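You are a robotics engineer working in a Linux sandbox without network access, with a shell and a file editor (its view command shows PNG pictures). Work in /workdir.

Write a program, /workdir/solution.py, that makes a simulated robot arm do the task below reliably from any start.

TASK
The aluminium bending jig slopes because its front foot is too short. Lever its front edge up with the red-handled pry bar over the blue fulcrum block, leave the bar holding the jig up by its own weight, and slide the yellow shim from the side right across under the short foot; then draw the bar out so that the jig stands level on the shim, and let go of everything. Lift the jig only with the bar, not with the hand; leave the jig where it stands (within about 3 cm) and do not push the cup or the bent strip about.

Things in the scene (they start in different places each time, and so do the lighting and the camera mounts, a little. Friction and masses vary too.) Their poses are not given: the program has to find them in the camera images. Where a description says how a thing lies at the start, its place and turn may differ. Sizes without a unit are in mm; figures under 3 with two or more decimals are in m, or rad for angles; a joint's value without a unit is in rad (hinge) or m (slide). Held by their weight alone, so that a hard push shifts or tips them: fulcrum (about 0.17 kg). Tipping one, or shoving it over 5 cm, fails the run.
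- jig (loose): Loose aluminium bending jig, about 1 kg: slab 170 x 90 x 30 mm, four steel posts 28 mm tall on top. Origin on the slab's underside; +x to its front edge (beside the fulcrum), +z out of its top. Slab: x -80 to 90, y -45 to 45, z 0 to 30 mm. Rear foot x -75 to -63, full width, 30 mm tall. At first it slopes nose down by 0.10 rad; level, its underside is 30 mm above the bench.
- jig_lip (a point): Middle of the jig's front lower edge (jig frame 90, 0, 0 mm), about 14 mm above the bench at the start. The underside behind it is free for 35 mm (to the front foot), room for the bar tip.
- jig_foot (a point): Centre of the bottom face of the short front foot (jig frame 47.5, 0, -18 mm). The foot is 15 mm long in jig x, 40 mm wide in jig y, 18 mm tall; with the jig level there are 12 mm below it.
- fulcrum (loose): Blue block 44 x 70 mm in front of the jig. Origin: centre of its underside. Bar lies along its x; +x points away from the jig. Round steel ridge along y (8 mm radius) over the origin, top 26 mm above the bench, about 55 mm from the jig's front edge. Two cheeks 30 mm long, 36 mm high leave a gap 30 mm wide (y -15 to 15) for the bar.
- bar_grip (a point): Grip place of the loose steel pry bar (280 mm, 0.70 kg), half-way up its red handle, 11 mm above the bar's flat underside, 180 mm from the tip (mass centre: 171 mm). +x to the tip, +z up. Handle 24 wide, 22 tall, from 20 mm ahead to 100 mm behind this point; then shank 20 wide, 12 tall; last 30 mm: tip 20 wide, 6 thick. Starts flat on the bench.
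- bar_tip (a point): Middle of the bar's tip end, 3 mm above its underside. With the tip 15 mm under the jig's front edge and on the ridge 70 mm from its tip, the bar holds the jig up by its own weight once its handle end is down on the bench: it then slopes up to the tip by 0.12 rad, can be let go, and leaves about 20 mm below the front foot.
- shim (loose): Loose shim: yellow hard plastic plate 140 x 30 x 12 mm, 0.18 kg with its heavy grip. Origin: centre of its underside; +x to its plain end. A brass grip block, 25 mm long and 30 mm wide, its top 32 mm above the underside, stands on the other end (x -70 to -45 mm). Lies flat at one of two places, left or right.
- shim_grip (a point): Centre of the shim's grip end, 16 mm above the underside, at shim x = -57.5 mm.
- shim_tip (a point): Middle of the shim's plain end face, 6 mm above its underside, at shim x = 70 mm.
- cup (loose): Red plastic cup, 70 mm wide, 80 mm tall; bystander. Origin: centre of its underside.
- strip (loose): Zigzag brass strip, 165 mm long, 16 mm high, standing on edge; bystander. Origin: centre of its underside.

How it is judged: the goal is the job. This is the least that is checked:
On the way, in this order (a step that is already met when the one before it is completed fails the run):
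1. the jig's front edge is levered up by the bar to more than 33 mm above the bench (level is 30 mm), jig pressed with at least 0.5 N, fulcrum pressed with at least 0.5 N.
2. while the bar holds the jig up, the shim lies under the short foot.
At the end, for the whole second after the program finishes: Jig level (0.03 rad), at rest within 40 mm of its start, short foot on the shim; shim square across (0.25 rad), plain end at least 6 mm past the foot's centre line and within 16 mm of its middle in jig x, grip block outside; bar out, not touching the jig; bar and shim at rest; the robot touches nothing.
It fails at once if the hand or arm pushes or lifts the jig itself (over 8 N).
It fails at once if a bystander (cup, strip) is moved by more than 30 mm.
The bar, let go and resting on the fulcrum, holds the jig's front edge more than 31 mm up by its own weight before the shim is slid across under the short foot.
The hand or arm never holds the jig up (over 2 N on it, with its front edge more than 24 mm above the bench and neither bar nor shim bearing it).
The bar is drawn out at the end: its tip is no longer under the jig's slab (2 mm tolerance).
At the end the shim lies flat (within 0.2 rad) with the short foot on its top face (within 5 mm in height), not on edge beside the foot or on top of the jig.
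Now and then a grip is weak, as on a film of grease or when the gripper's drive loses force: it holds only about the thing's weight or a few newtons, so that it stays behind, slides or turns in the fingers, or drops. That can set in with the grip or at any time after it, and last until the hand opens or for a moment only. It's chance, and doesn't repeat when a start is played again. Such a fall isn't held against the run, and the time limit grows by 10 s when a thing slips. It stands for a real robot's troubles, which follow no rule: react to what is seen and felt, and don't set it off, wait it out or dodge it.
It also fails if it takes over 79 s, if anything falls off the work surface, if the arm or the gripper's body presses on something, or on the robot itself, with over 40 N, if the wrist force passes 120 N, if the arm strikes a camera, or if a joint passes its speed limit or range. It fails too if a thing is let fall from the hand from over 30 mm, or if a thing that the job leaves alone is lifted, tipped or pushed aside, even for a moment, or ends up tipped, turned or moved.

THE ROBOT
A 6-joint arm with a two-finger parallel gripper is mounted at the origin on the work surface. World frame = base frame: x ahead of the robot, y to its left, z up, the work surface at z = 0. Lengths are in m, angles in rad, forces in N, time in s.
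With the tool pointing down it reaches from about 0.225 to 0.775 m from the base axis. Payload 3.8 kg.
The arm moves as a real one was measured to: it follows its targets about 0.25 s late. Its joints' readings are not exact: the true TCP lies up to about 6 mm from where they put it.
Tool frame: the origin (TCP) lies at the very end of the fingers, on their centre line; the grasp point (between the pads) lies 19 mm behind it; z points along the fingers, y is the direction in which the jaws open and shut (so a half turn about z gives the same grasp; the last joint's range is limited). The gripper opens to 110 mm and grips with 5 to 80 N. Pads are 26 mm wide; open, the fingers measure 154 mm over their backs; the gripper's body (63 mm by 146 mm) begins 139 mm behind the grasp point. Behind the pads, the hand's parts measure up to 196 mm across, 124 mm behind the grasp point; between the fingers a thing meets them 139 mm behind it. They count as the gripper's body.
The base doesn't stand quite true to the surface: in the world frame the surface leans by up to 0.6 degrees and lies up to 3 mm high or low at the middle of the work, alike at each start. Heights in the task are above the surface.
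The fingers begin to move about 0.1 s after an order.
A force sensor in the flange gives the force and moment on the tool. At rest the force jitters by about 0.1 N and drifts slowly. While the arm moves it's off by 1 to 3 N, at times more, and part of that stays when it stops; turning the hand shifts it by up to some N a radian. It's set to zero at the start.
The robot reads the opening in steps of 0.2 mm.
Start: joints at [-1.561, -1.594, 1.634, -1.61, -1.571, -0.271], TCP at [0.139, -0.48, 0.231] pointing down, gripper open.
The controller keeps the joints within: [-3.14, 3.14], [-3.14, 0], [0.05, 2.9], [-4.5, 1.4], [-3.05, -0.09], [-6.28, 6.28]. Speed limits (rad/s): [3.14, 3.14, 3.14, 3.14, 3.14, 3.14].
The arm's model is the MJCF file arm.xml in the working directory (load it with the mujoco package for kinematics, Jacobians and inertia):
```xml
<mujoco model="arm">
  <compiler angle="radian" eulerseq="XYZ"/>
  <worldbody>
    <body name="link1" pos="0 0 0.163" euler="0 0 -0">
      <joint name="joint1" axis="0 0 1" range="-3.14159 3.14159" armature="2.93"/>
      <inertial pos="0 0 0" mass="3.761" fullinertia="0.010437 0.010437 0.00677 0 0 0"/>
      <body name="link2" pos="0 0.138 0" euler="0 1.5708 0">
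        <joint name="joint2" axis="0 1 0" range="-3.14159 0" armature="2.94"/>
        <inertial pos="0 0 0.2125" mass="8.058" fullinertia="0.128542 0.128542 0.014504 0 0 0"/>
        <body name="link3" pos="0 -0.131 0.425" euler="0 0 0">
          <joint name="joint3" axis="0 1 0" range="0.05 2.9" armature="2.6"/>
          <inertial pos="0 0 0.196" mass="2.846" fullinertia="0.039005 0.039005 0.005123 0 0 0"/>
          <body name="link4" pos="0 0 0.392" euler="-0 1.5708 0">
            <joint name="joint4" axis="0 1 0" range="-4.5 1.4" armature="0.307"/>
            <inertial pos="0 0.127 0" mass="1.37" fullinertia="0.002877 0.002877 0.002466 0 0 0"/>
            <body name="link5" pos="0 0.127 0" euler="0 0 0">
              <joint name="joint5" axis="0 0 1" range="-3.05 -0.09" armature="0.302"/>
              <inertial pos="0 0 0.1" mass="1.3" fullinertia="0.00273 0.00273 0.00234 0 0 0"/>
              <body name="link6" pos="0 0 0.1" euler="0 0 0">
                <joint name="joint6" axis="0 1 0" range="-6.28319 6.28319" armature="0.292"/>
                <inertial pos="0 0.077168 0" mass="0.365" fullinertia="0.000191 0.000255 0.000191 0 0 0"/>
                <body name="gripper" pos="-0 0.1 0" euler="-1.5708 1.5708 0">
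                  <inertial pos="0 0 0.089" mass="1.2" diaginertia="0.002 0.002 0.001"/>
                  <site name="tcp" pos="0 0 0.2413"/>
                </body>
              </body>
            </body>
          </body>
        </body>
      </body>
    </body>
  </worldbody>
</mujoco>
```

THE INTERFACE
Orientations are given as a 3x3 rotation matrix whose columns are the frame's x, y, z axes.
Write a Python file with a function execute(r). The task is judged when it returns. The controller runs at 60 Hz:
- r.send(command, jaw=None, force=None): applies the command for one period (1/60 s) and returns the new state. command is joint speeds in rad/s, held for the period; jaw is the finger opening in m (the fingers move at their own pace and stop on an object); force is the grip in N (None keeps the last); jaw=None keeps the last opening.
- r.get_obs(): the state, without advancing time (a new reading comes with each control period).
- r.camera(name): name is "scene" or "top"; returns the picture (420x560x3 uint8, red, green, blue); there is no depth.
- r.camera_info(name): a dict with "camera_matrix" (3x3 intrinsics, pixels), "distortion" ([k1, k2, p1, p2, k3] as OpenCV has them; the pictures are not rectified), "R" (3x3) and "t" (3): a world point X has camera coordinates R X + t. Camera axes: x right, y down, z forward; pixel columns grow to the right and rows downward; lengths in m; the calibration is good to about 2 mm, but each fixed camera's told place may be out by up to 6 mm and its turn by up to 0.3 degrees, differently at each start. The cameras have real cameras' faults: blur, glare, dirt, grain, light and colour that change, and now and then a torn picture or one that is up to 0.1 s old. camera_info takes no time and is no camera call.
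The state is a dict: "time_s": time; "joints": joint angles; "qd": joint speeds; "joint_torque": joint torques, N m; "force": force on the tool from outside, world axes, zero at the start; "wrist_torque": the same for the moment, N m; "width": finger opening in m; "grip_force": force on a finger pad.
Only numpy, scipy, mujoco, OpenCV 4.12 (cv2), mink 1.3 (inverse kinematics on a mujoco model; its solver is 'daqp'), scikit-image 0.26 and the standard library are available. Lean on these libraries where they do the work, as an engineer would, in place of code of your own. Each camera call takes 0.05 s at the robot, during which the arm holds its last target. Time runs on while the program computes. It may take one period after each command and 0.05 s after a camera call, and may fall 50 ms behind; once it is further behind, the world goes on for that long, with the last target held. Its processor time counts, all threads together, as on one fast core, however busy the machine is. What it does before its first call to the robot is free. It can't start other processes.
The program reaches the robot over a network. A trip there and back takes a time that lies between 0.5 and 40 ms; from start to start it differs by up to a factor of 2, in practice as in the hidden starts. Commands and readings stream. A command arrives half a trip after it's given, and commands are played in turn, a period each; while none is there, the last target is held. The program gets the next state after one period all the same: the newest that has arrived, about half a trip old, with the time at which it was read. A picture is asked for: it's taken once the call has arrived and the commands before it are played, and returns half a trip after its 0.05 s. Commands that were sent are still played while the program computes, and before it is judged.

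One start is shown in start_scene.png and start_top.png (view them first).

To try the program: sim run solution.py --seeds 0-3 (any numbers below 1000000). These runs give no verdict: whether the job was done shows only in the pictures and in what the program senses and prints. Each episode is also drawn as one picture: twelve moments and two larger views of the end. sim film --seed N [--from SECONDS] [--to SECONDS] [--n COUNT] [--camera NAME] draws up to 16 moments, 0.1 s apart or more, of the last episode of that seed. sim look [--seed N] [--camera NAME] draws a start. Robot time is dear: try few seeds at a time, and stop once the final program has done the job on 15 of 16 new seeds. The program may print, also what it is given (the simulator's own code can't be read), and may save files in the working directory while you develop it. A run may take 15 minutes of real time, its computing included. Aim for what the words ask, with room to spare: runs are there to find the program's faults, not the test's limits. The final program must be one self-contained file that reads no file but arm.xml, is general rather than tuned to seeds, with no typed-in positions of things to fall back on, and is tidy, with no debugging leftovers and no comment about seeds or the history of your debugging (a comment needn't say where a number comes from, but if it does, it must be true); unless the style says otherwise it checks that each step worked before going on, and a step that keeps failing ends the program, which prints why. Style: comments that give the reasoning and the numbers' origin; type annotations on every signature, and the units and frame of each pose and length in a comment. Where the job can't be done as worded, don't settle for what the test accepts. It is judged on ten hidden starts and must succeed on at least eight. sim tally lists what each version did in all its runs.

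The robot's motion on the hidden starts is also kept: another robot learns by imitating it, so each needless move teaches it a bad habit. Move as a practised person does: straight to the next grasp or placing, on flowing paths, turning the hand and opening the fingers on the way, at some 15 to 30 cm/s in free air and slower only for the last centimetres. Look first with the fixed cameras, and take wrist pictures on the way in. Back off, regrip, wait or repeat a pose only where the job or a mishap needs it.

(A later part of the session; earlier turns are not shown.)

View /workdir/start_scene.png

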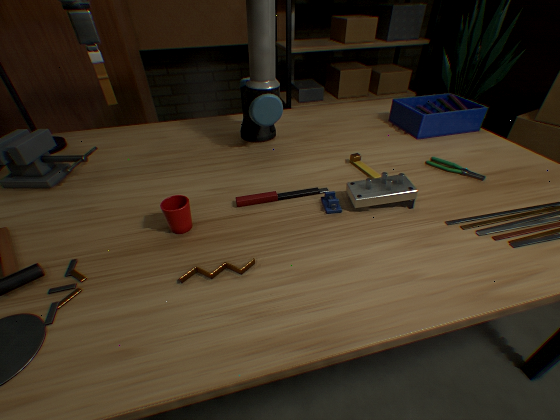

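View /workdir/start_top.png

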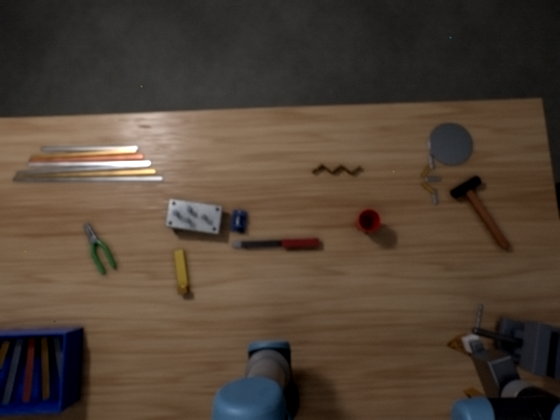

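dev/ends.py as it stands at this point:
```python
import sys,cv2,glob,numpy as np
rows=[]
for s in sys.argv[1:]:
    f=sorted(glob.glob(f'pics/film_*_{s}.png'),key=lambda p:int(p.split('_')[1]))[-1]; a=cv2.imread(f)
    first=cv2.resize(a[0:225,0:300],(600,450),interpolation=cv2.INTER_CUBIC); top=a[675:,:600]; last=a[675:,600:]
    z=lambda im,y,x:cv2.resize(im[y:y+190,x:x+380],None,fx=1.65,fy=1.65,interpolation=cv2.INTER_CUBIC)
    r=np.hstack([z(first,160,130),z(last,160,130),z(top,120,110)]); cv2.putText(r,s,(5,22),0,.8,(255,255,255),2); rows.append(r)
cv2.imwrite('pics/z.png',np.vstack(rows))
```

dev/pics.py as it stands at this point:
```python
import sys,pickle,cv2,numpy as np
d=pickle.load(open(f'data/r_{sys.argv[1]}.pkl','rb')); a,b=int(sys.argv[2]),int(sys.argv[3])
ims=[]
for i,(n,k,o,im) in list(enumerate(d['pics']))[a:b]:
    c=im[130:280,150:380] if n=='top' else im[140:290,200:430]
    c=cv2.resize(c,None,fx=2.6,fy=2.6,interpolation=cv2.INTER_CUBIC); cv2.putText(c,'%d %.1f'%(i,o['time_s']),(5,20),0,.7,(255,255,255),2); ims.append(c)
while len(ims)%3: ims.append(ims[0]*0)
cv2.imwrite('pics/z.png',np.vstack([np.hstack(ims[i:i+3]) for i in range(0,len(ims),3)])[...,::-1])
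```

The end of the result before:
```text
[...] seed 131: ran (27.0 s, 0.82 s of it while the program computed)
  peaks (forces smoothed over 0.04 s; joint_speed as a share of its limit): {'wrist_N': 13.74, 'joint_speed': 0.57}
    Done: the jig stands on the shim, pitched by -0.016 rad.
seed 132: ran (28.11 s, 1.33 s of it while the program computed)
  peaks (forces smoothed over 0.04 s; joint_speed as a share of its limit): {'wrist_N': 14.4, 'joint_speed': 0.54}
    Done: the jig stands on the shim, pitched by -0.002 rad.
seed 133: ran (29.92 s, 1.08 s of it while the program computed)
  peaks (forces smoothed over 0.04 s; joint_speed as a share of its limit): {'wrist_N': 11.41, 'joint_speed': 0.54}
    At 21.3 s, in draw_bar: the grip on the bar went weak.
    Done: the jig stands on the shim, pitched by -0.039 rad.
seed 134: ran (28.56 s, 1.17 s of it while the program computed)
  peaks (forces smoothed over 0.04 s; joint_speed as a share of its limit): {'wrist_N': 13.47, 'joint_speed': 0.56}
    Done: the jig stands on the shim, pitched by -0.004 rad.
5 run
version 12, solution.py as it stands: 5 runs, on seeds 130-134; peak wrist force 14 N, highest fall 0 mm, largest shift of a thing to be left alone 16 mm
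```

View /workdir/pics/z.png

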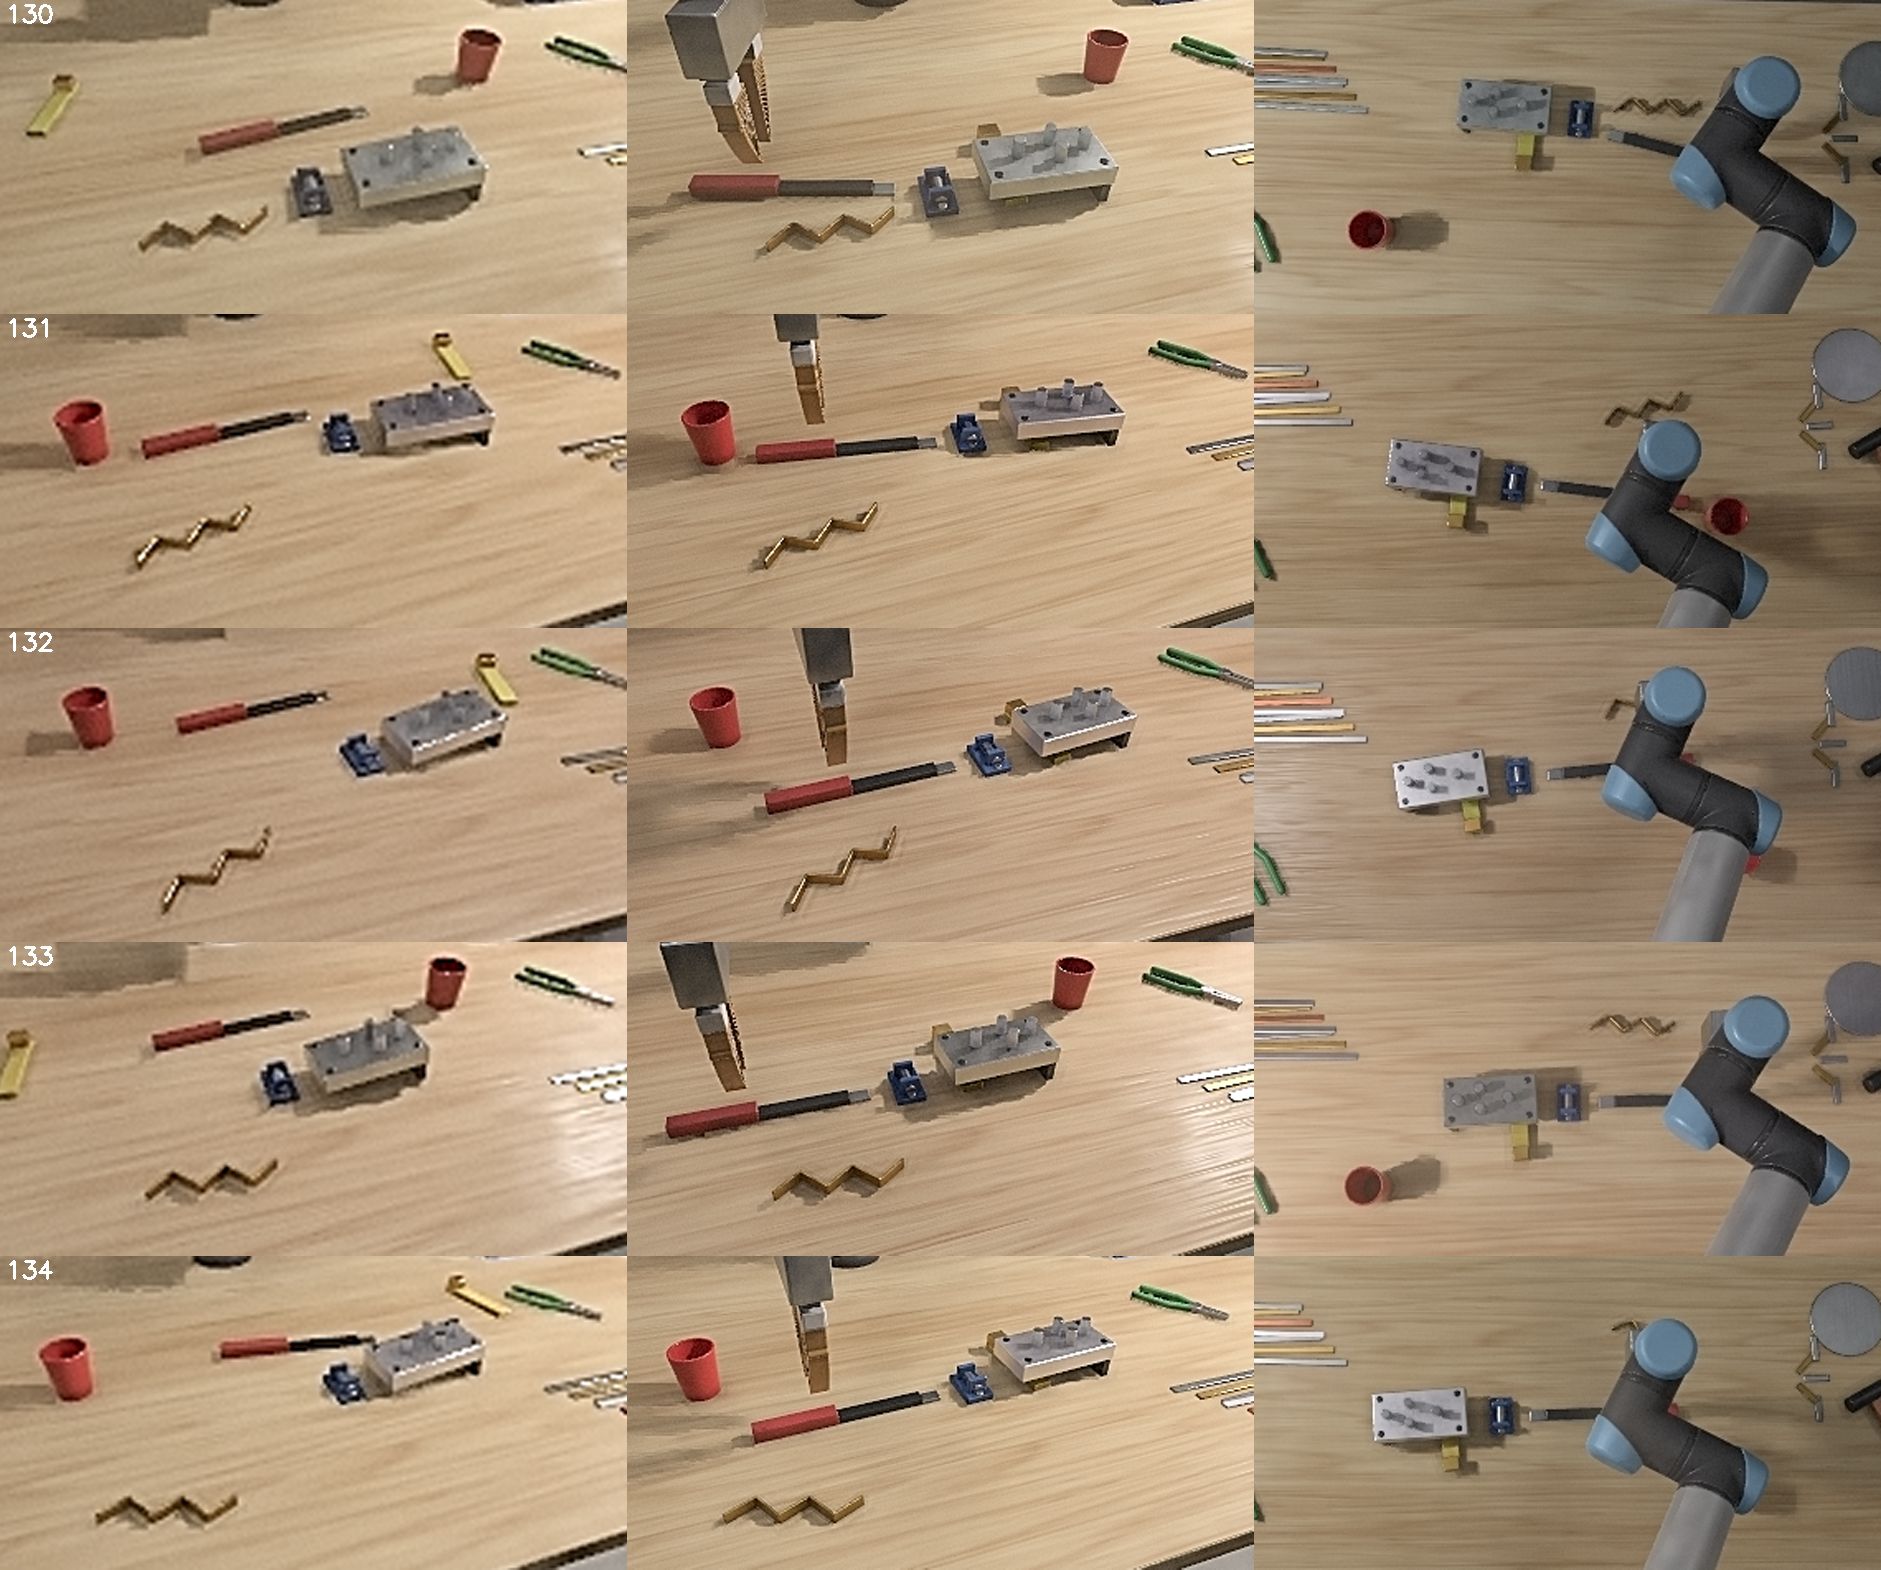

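```bash
cd /workdir && python - <<'E'
import cv2,glob,numpy as np
R=[]
for s in (133,134,132):
    a=cv2.imread(sorted(glob.glob(f'pics/film_*_{s}.png'))[-1]); last=a[675:,600:]; top=a[675:,:600]
    y,x={133:(190,280),134:(185,310),132:(185,320)}[s]; ty,tx={133:(185,200),134:(185,160),132:(180,170)}[s]
    z=lambda im,y,x:cv2.resize(im[y:y+80,x:x+130],None,fx=6,fy=6,interpolation=cv2.INTER_CUBIC)
    r=np.hstack([z(last,y,x),z(top,ty,tx)]); cv2.putText(r,str(s),(5,25),0,.9,(255,255,255),2); R.append(r)
cv2.imwrite('pics/z.png',np.vstack(R))
E
```

View /workdir/pics/z.png

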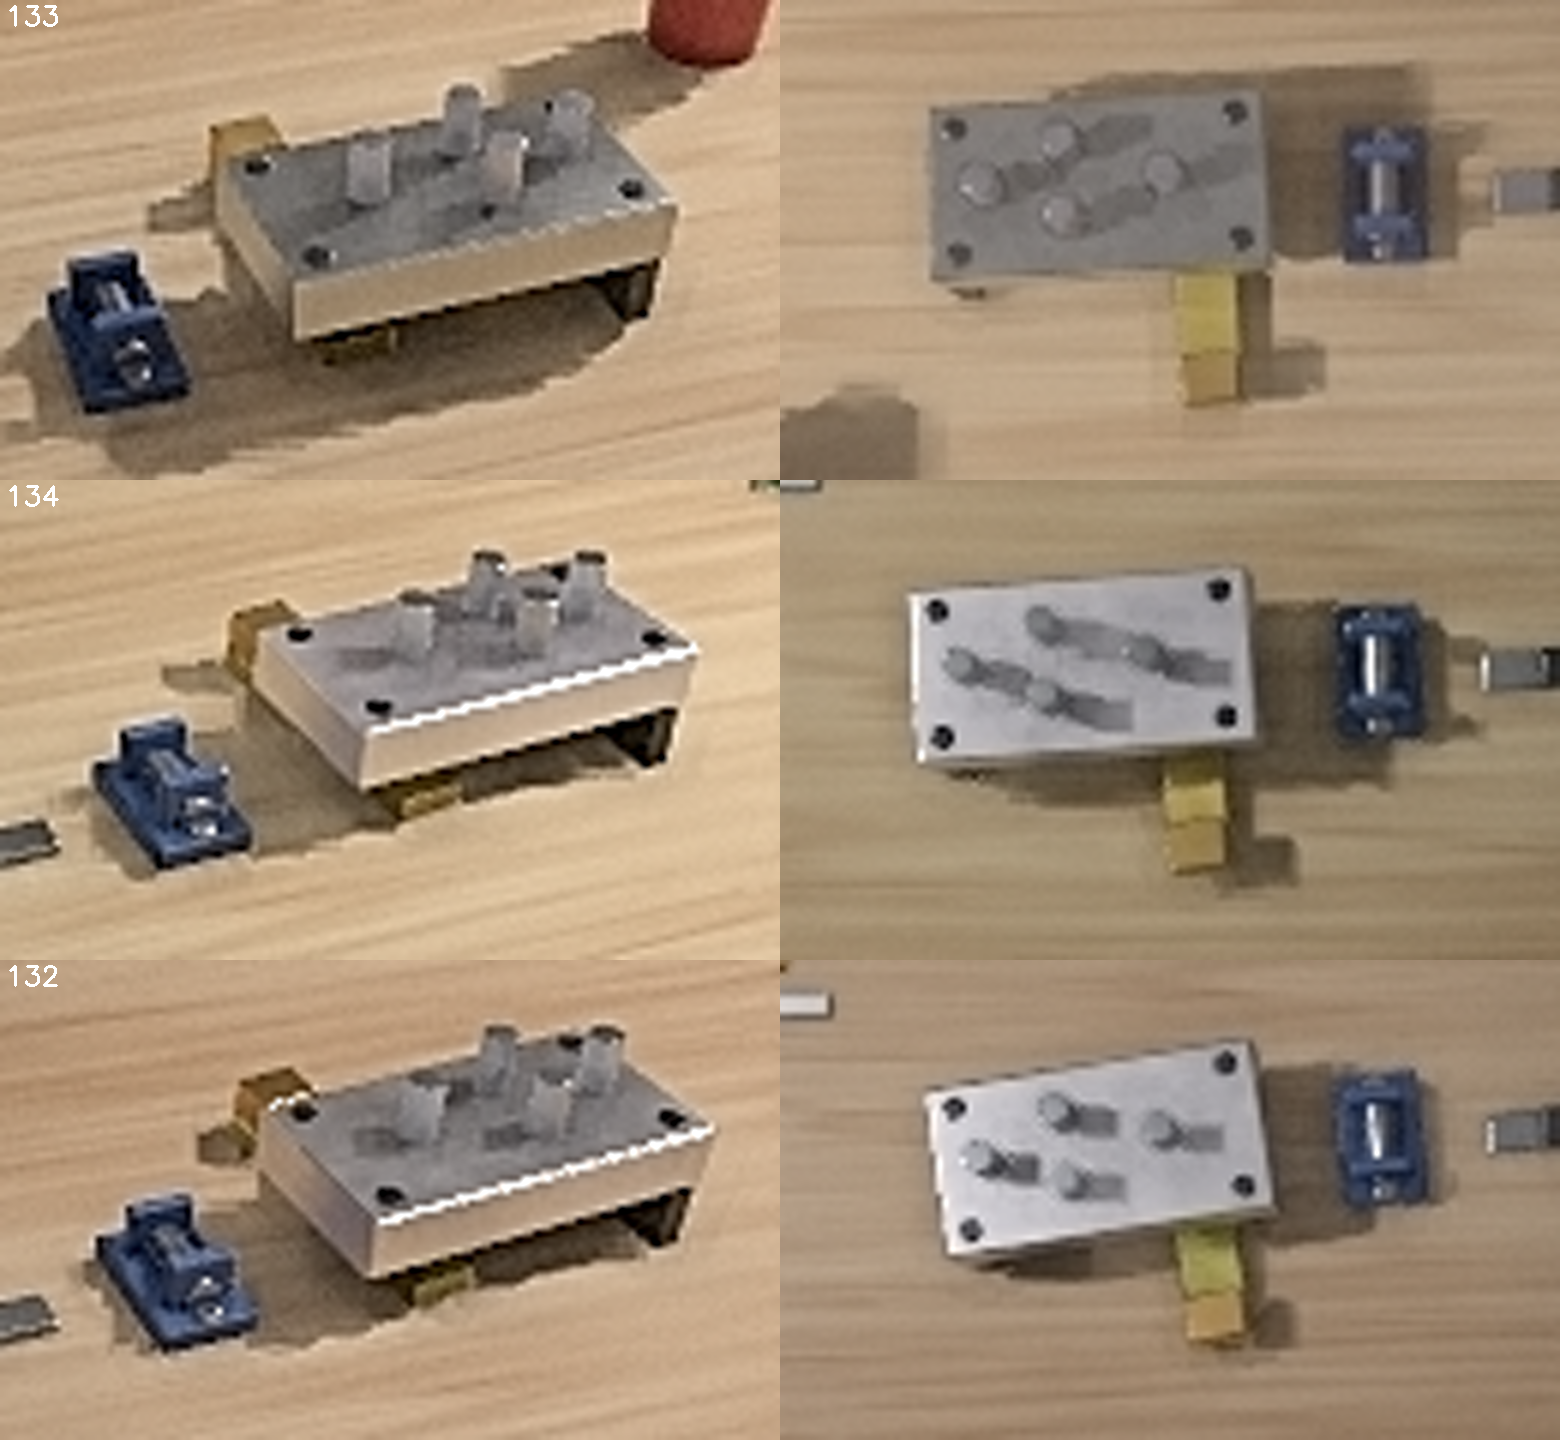

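```bash
cd /workdir && sim run solution.py --seeds 135-140 | grep -v "drawn\|printed"; sim tally | tail -1; python dev/ends.py 135 136 137 138 139 140
```

View /workdir/pics/z.png

```text
seed 135: ran (29.71 s, 1.23 s of it while the program computed)
  peaks (forces smoothed over 0.04 s; joint_speed as a share of its limit): {'wrist_N': 10.79, 'joint_speed': 0.52}
    Done: the jig stands on the shim, pitched by -0.004 rad.
seed 136: ran (31.04 s, 1.28 s of it while the program computed)
  peaks (forces smoothed over 0.04 s; joint_speed as a share of its limit): {'wrist_N': 11.96, 'joint_speed': 0.52}
    Done: the jig stands on the shim, pitched by -0.001 rad.
seed 137: ran (30.21 s, 1.31 s of it while the program computed)
  peaks (forces smoothed over 0.04 s; joint_speed as a share of its limit): {'wrist_N': 10.23, 'joint_speed': 0.54}
    At 21.6 s, in draw_bar: the grip on the bar went weak.
    Done: the jig stands on the shim, pitched by -0.018 rad.
seed 138: ran (31.57 s, 1.86 s of it while the program computed)
  peaks (forces smoothed over 0.04 s; joint_speed as a share of its limit): {'wrist_N': 24.25, 'joint_speed': 0.6}
    At 22.8 s, in draw_bar: the grip on the bar went weak.
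    Done: the jig stands on the shim, pitched by 0.008 rad.
seed 139: ran (28.3 s, 1.11 s of it while the program computed)
  peaks (forces smoothed over 0.04 s; joint_speed as a share of its limit): {'wrist_N': 13.05, 'joint_speed': 0.57}
    Done: the jig stands on the shim, pitched by 0.008 rad.
seed 140: ran (32.48 s, 1.2 s of it while the program computed)
  peaks (forces smoothed over 0.04 s; joint_speed as a share of its limit): {'wrist_N': 9.82, 'joint_speed': 0.54}
    At 15.8 s, in slide_shim: the grip on the shim went weak.
    Done: the jig stands on the shim, pitched by -0.011 rad.
6 run
version 12, solution.py as it stands: 11 runs, on seeds 130-140; peak wrist force 24 N, highest fall 0 mm, largest shift of a thing to be left alone 16 mm
```

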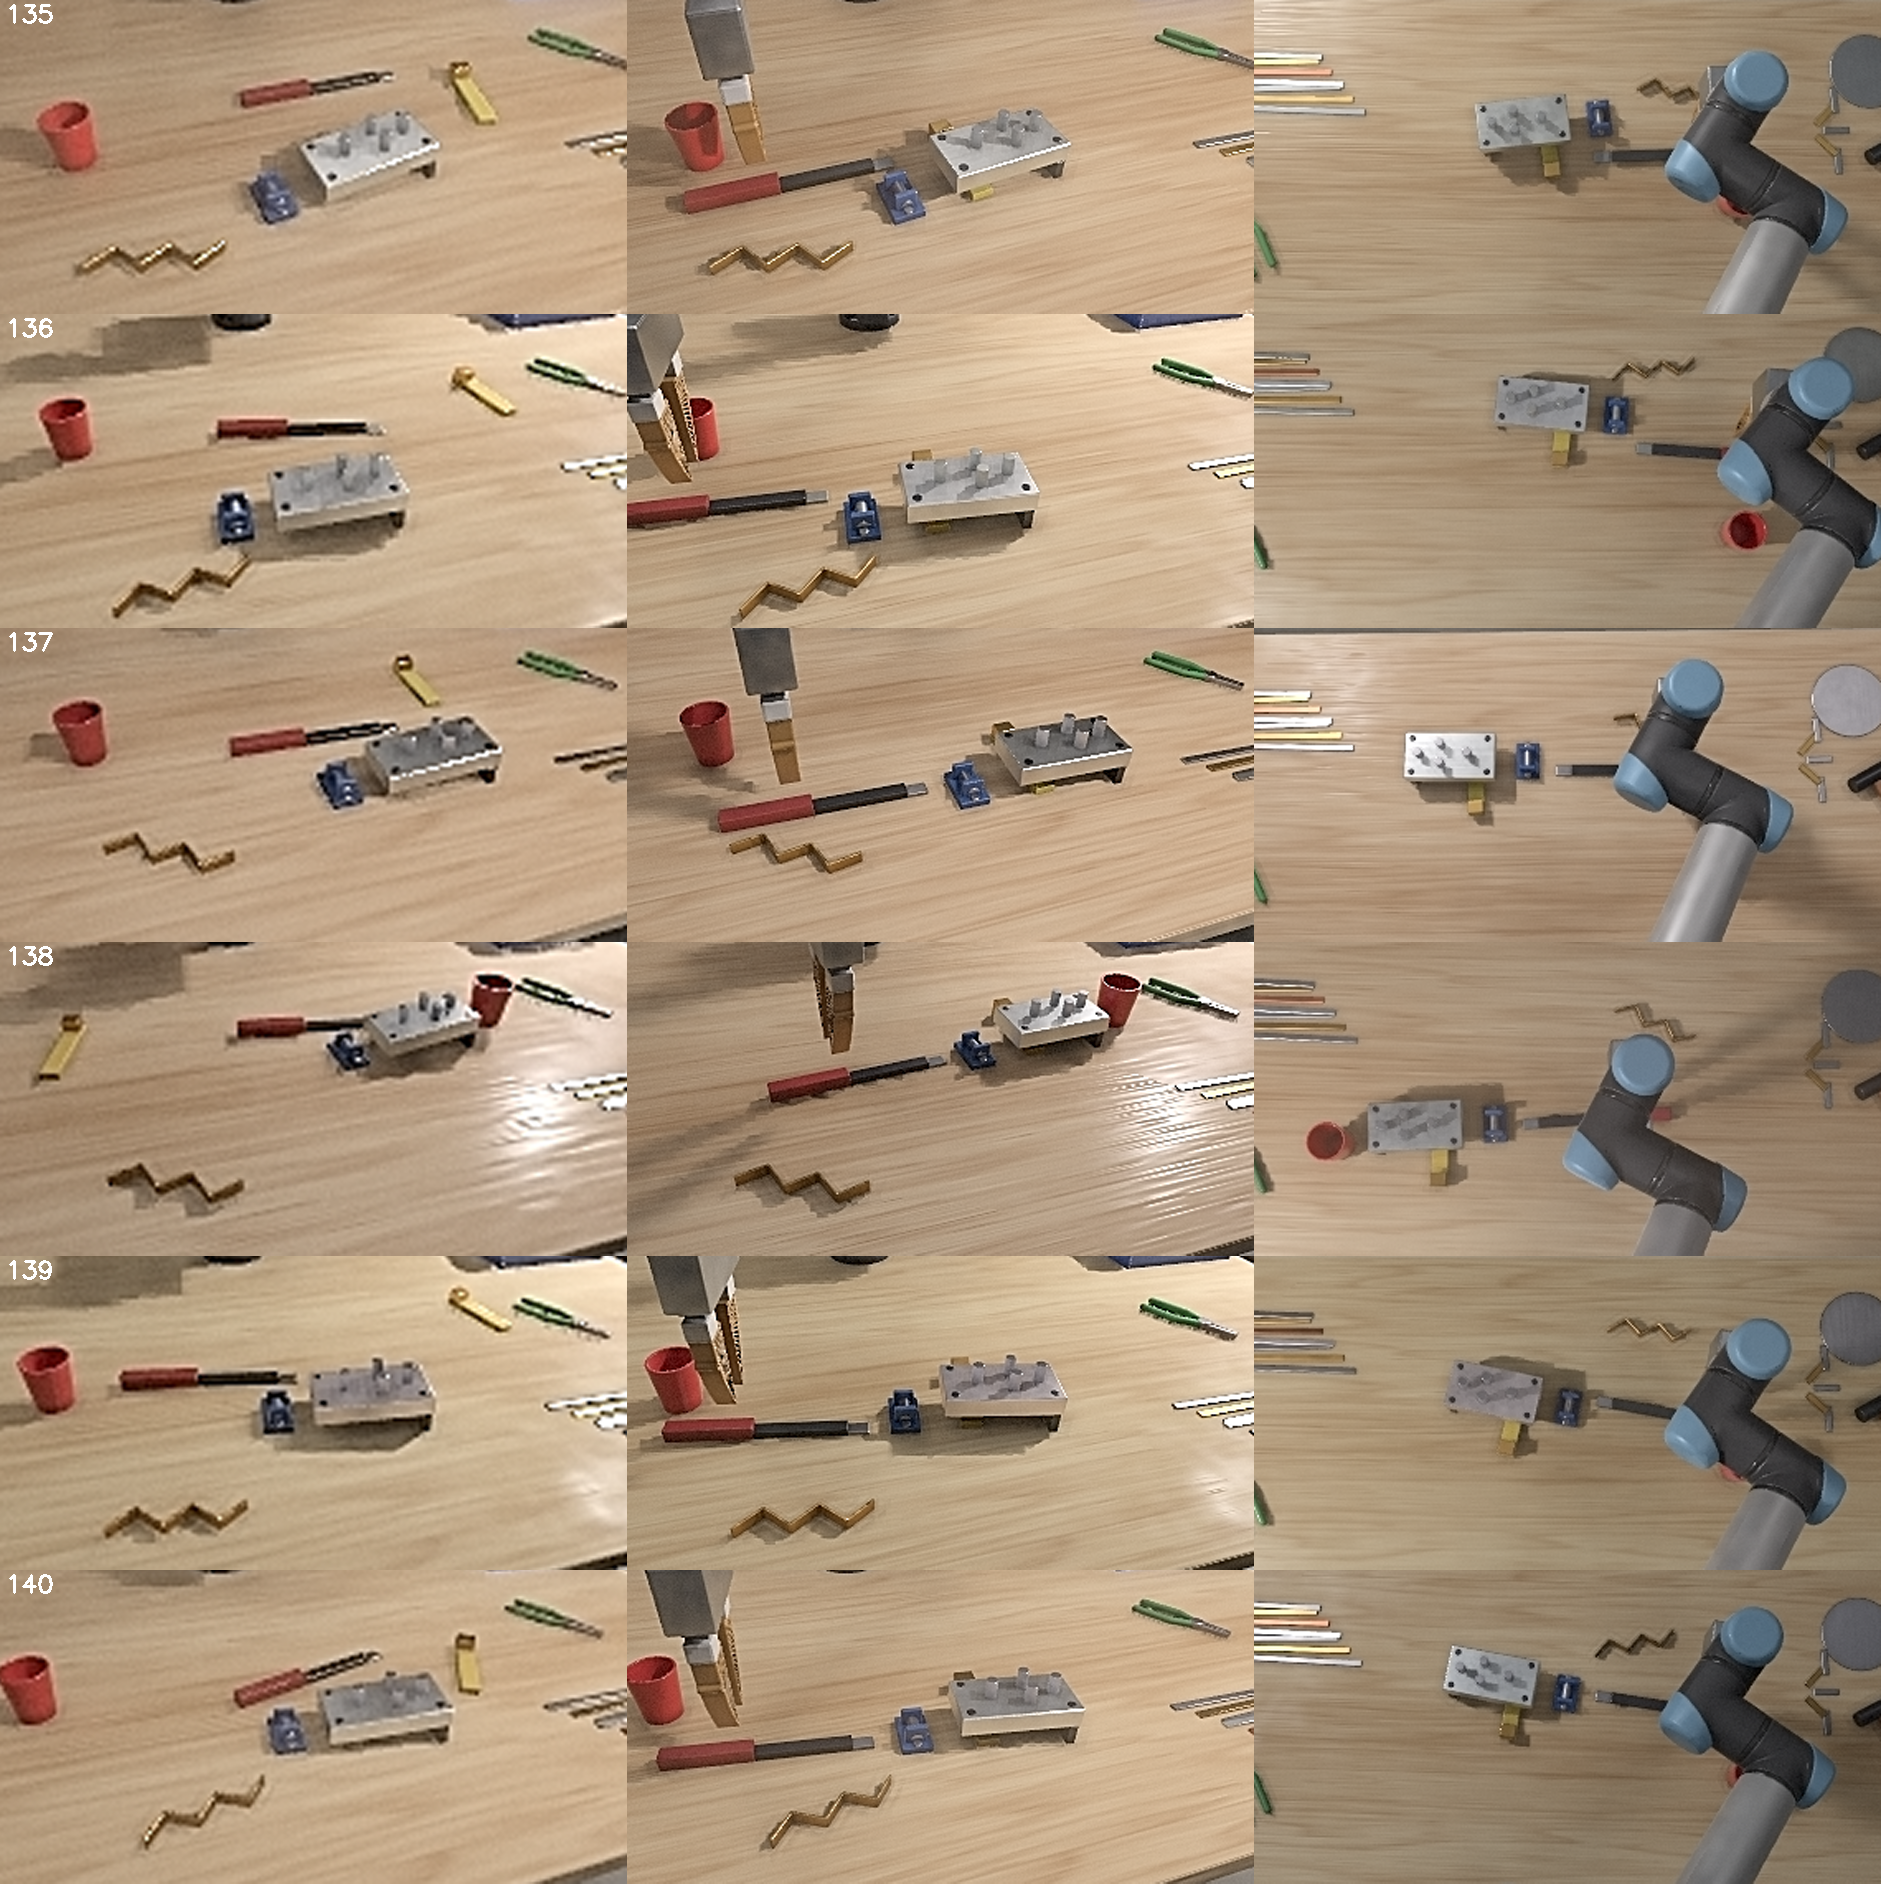

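```bash
cd /workdir && python - <<'E'
import pickle,glob,numpy as np
np.set_printoptions(linewidth=250,suppress=True,precision=1)
for f in sorted(glob.glob('data/r_*.pkl')):
    L=pickle.load(open(f,'rb'))['log']; jaw=np.array([l[1] for l in L]); t=np.array([l[3]['time_s'] for l in L]); g=np.array([l[3]['grip_force'] for l in L]); w=np.array([l[3]['width'] for l in L]); F=np.array([l[2] for l in L])
    st=np.flatnonzero((jaw[1:]==0)&(jaw[:-1]!=0))+1
    for n,s in enumerate(st):
        e=s+np.argmax(jaw[s:]!=0); k=s+np.argmax(g[s:e]>1)
        if g[k+3:e].min()<.7*F[s] and g[k+3:e].min()>6: print(f[7:13],'close',n+1,'t%.1f'%t[s],'contact after',k-s,'len',e-s,'grip',g[k:k+24].round().astype(int),'w',w[[k+2,min(e-1,k+20)]]*1e3)
E
```

```bash
cd /workdir && sim run solution.py --seeds 141-145 | grep -v "drawn\|printed"; sim tally | tail -3; python dev/ends.py 141 142 143 144 145
```

View /workdir/pics/z.png

```text
45a200 close 1 t3.8 contact after 13 len 51 grip [70 70 70 70 53 49 48 47 46 46 46 46 46 46 46 46 46 46 46 46 46 46 46 46] w [21.4 20.9]
5c0038 close 4 t24.1 contact after 13 len 96 grip [40 40 40 40 40 40 40 40 40 40 40 40 40 40 40 40 40 40 40 40 40 40 40 40] w [27.8 27.8]
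69f322 close 1 t3.5 contact after 13 len 80 grip [40 40 40 40 40 40 40 40 40 40 34 28 26 25 25 24 24 24 24 24 24 24 24 24] w [27.8 27.8]
69f322 close 9 t47.8 contact after 10 len 25 grip [71 70 70 70 70 70 70 70 70 70 52 29 21 18 16 16 15 15 15 15 15  1  0  0] w [19.9 22.6]
7a47e9 close 3 t21.6 contact after 10 len 70 grip [71 70 70 70 70 70 70 70 70 70 70 54 40 35 32 31 31 30 30 30 30 30 30 30] w [19.9 21.6]
b683f4 close 2 t9.9 contact after 9 len 50 grip [16 70 70 70 70 70 70 70 70 70 70 70 72 50 43 40 38 38 37 37 37 37 37 37] w [20.6 20.2]
ed3841 close 2 t14.1 contact after 13 len 75 grip [41 41 41 41 41 41 41 41 41 41 41 42 24 15 12 11 11 10 10 10 10 10 10 40] w [27.8 29. ]
ed3841 close 3 t16.7 contact after 10 len 233 grip [43 41 41 41 41 41 41 41 41 41 41 41 41 41 41 41 41 41 41 41 41 41 41 41] w [26.9 26.9]
```

```text
seed 141: ran (28.65 s, 1.23 s of it while the program computed)
  peaks (forces smoothed over 0.04 s; joint_speed as a share of its limit): {'wrist_N': 10.82, 'joint_speed': 0.57}
    Done: the jig stands on the shim, pitched by -0.034 rad.
seed 142: ran (30.08 s, 1.18 s of it while the program computed)
  peaks (forces smoothed over 0.04 s; joint_speed as a share of its limit): {'wrist_N': 12.97, 'joint_speed': 0.52}
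    Done: the jig stands on the shim, pitched by -0.010 rad.
seed 143: ran (26.48 s, 0.74 s of it while the program computed)
  peaks (forces smoothed over 0.04 s; joint_speed as a share of its limit): {'wrist_N': 9.61, 'joint_speed': 0.55}
    Done: the jig stands on the shim, pitched by -0.010 rad.
seed 144: ran (28.36 s, 1.03 s of it while the program computed)
  peaks (forces smoothed over 0.04 s; joint_speed as a share of its limit): {'wrist_N': 10.61, 'joint_speed': 0.54}
    Done: the jig stands on the shim, pitched by -0.003 rad.
seed 145: ran (29.12 s, 0.92 s of it while the program computed)
  peaks (forces smoothed over 0.04 s; joint_speed as a share of its limit): {'wrist_N': 10.23, 'joint_speed': 0.54}
    Done: the jig stands on the shim, pitched by 0.002 rad.
5 run
version 10, solution.py: 10 runs, on seeds 100-109; peak wrist force 31 N, highest fall 0 mm, largest shift of a thing to be left alone 16 mm
version 11, solution.py: 11 runs, on seeds 110-120; peak wrist force 18 N, highest fall 0 mm, largest shift of a thing to be left alone 16 mm
version 12, solution.py as it stands: 16 runs, on seeds 130-145; peak wrist force 24 N, highest fall 0 mm, largest shift of a thing to be left alone 16 mm
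```

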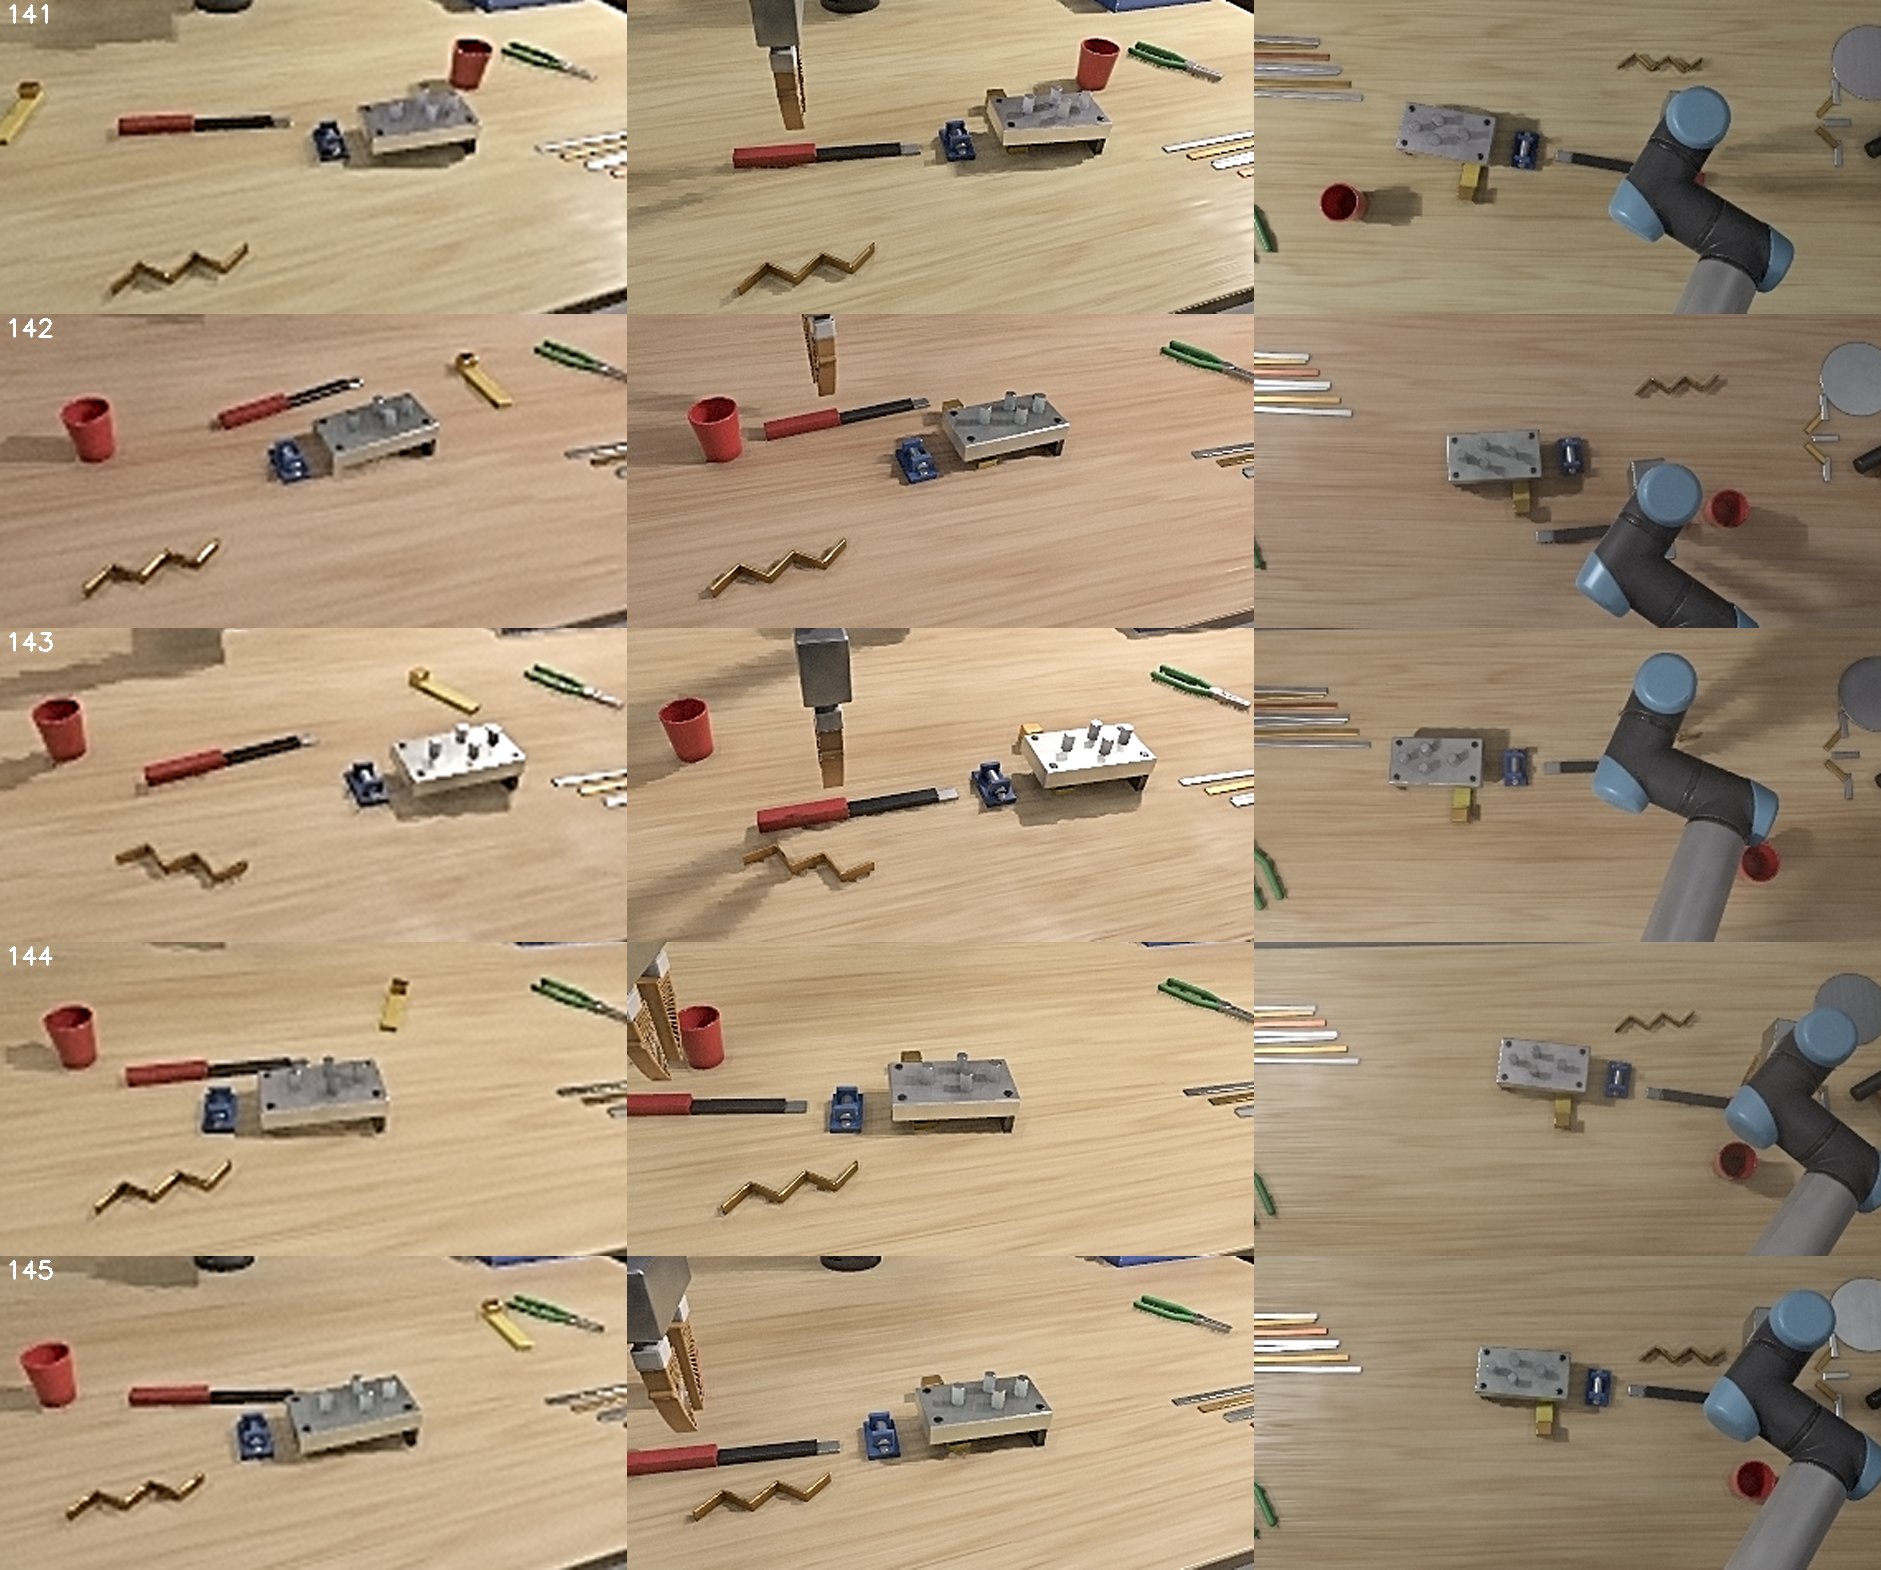

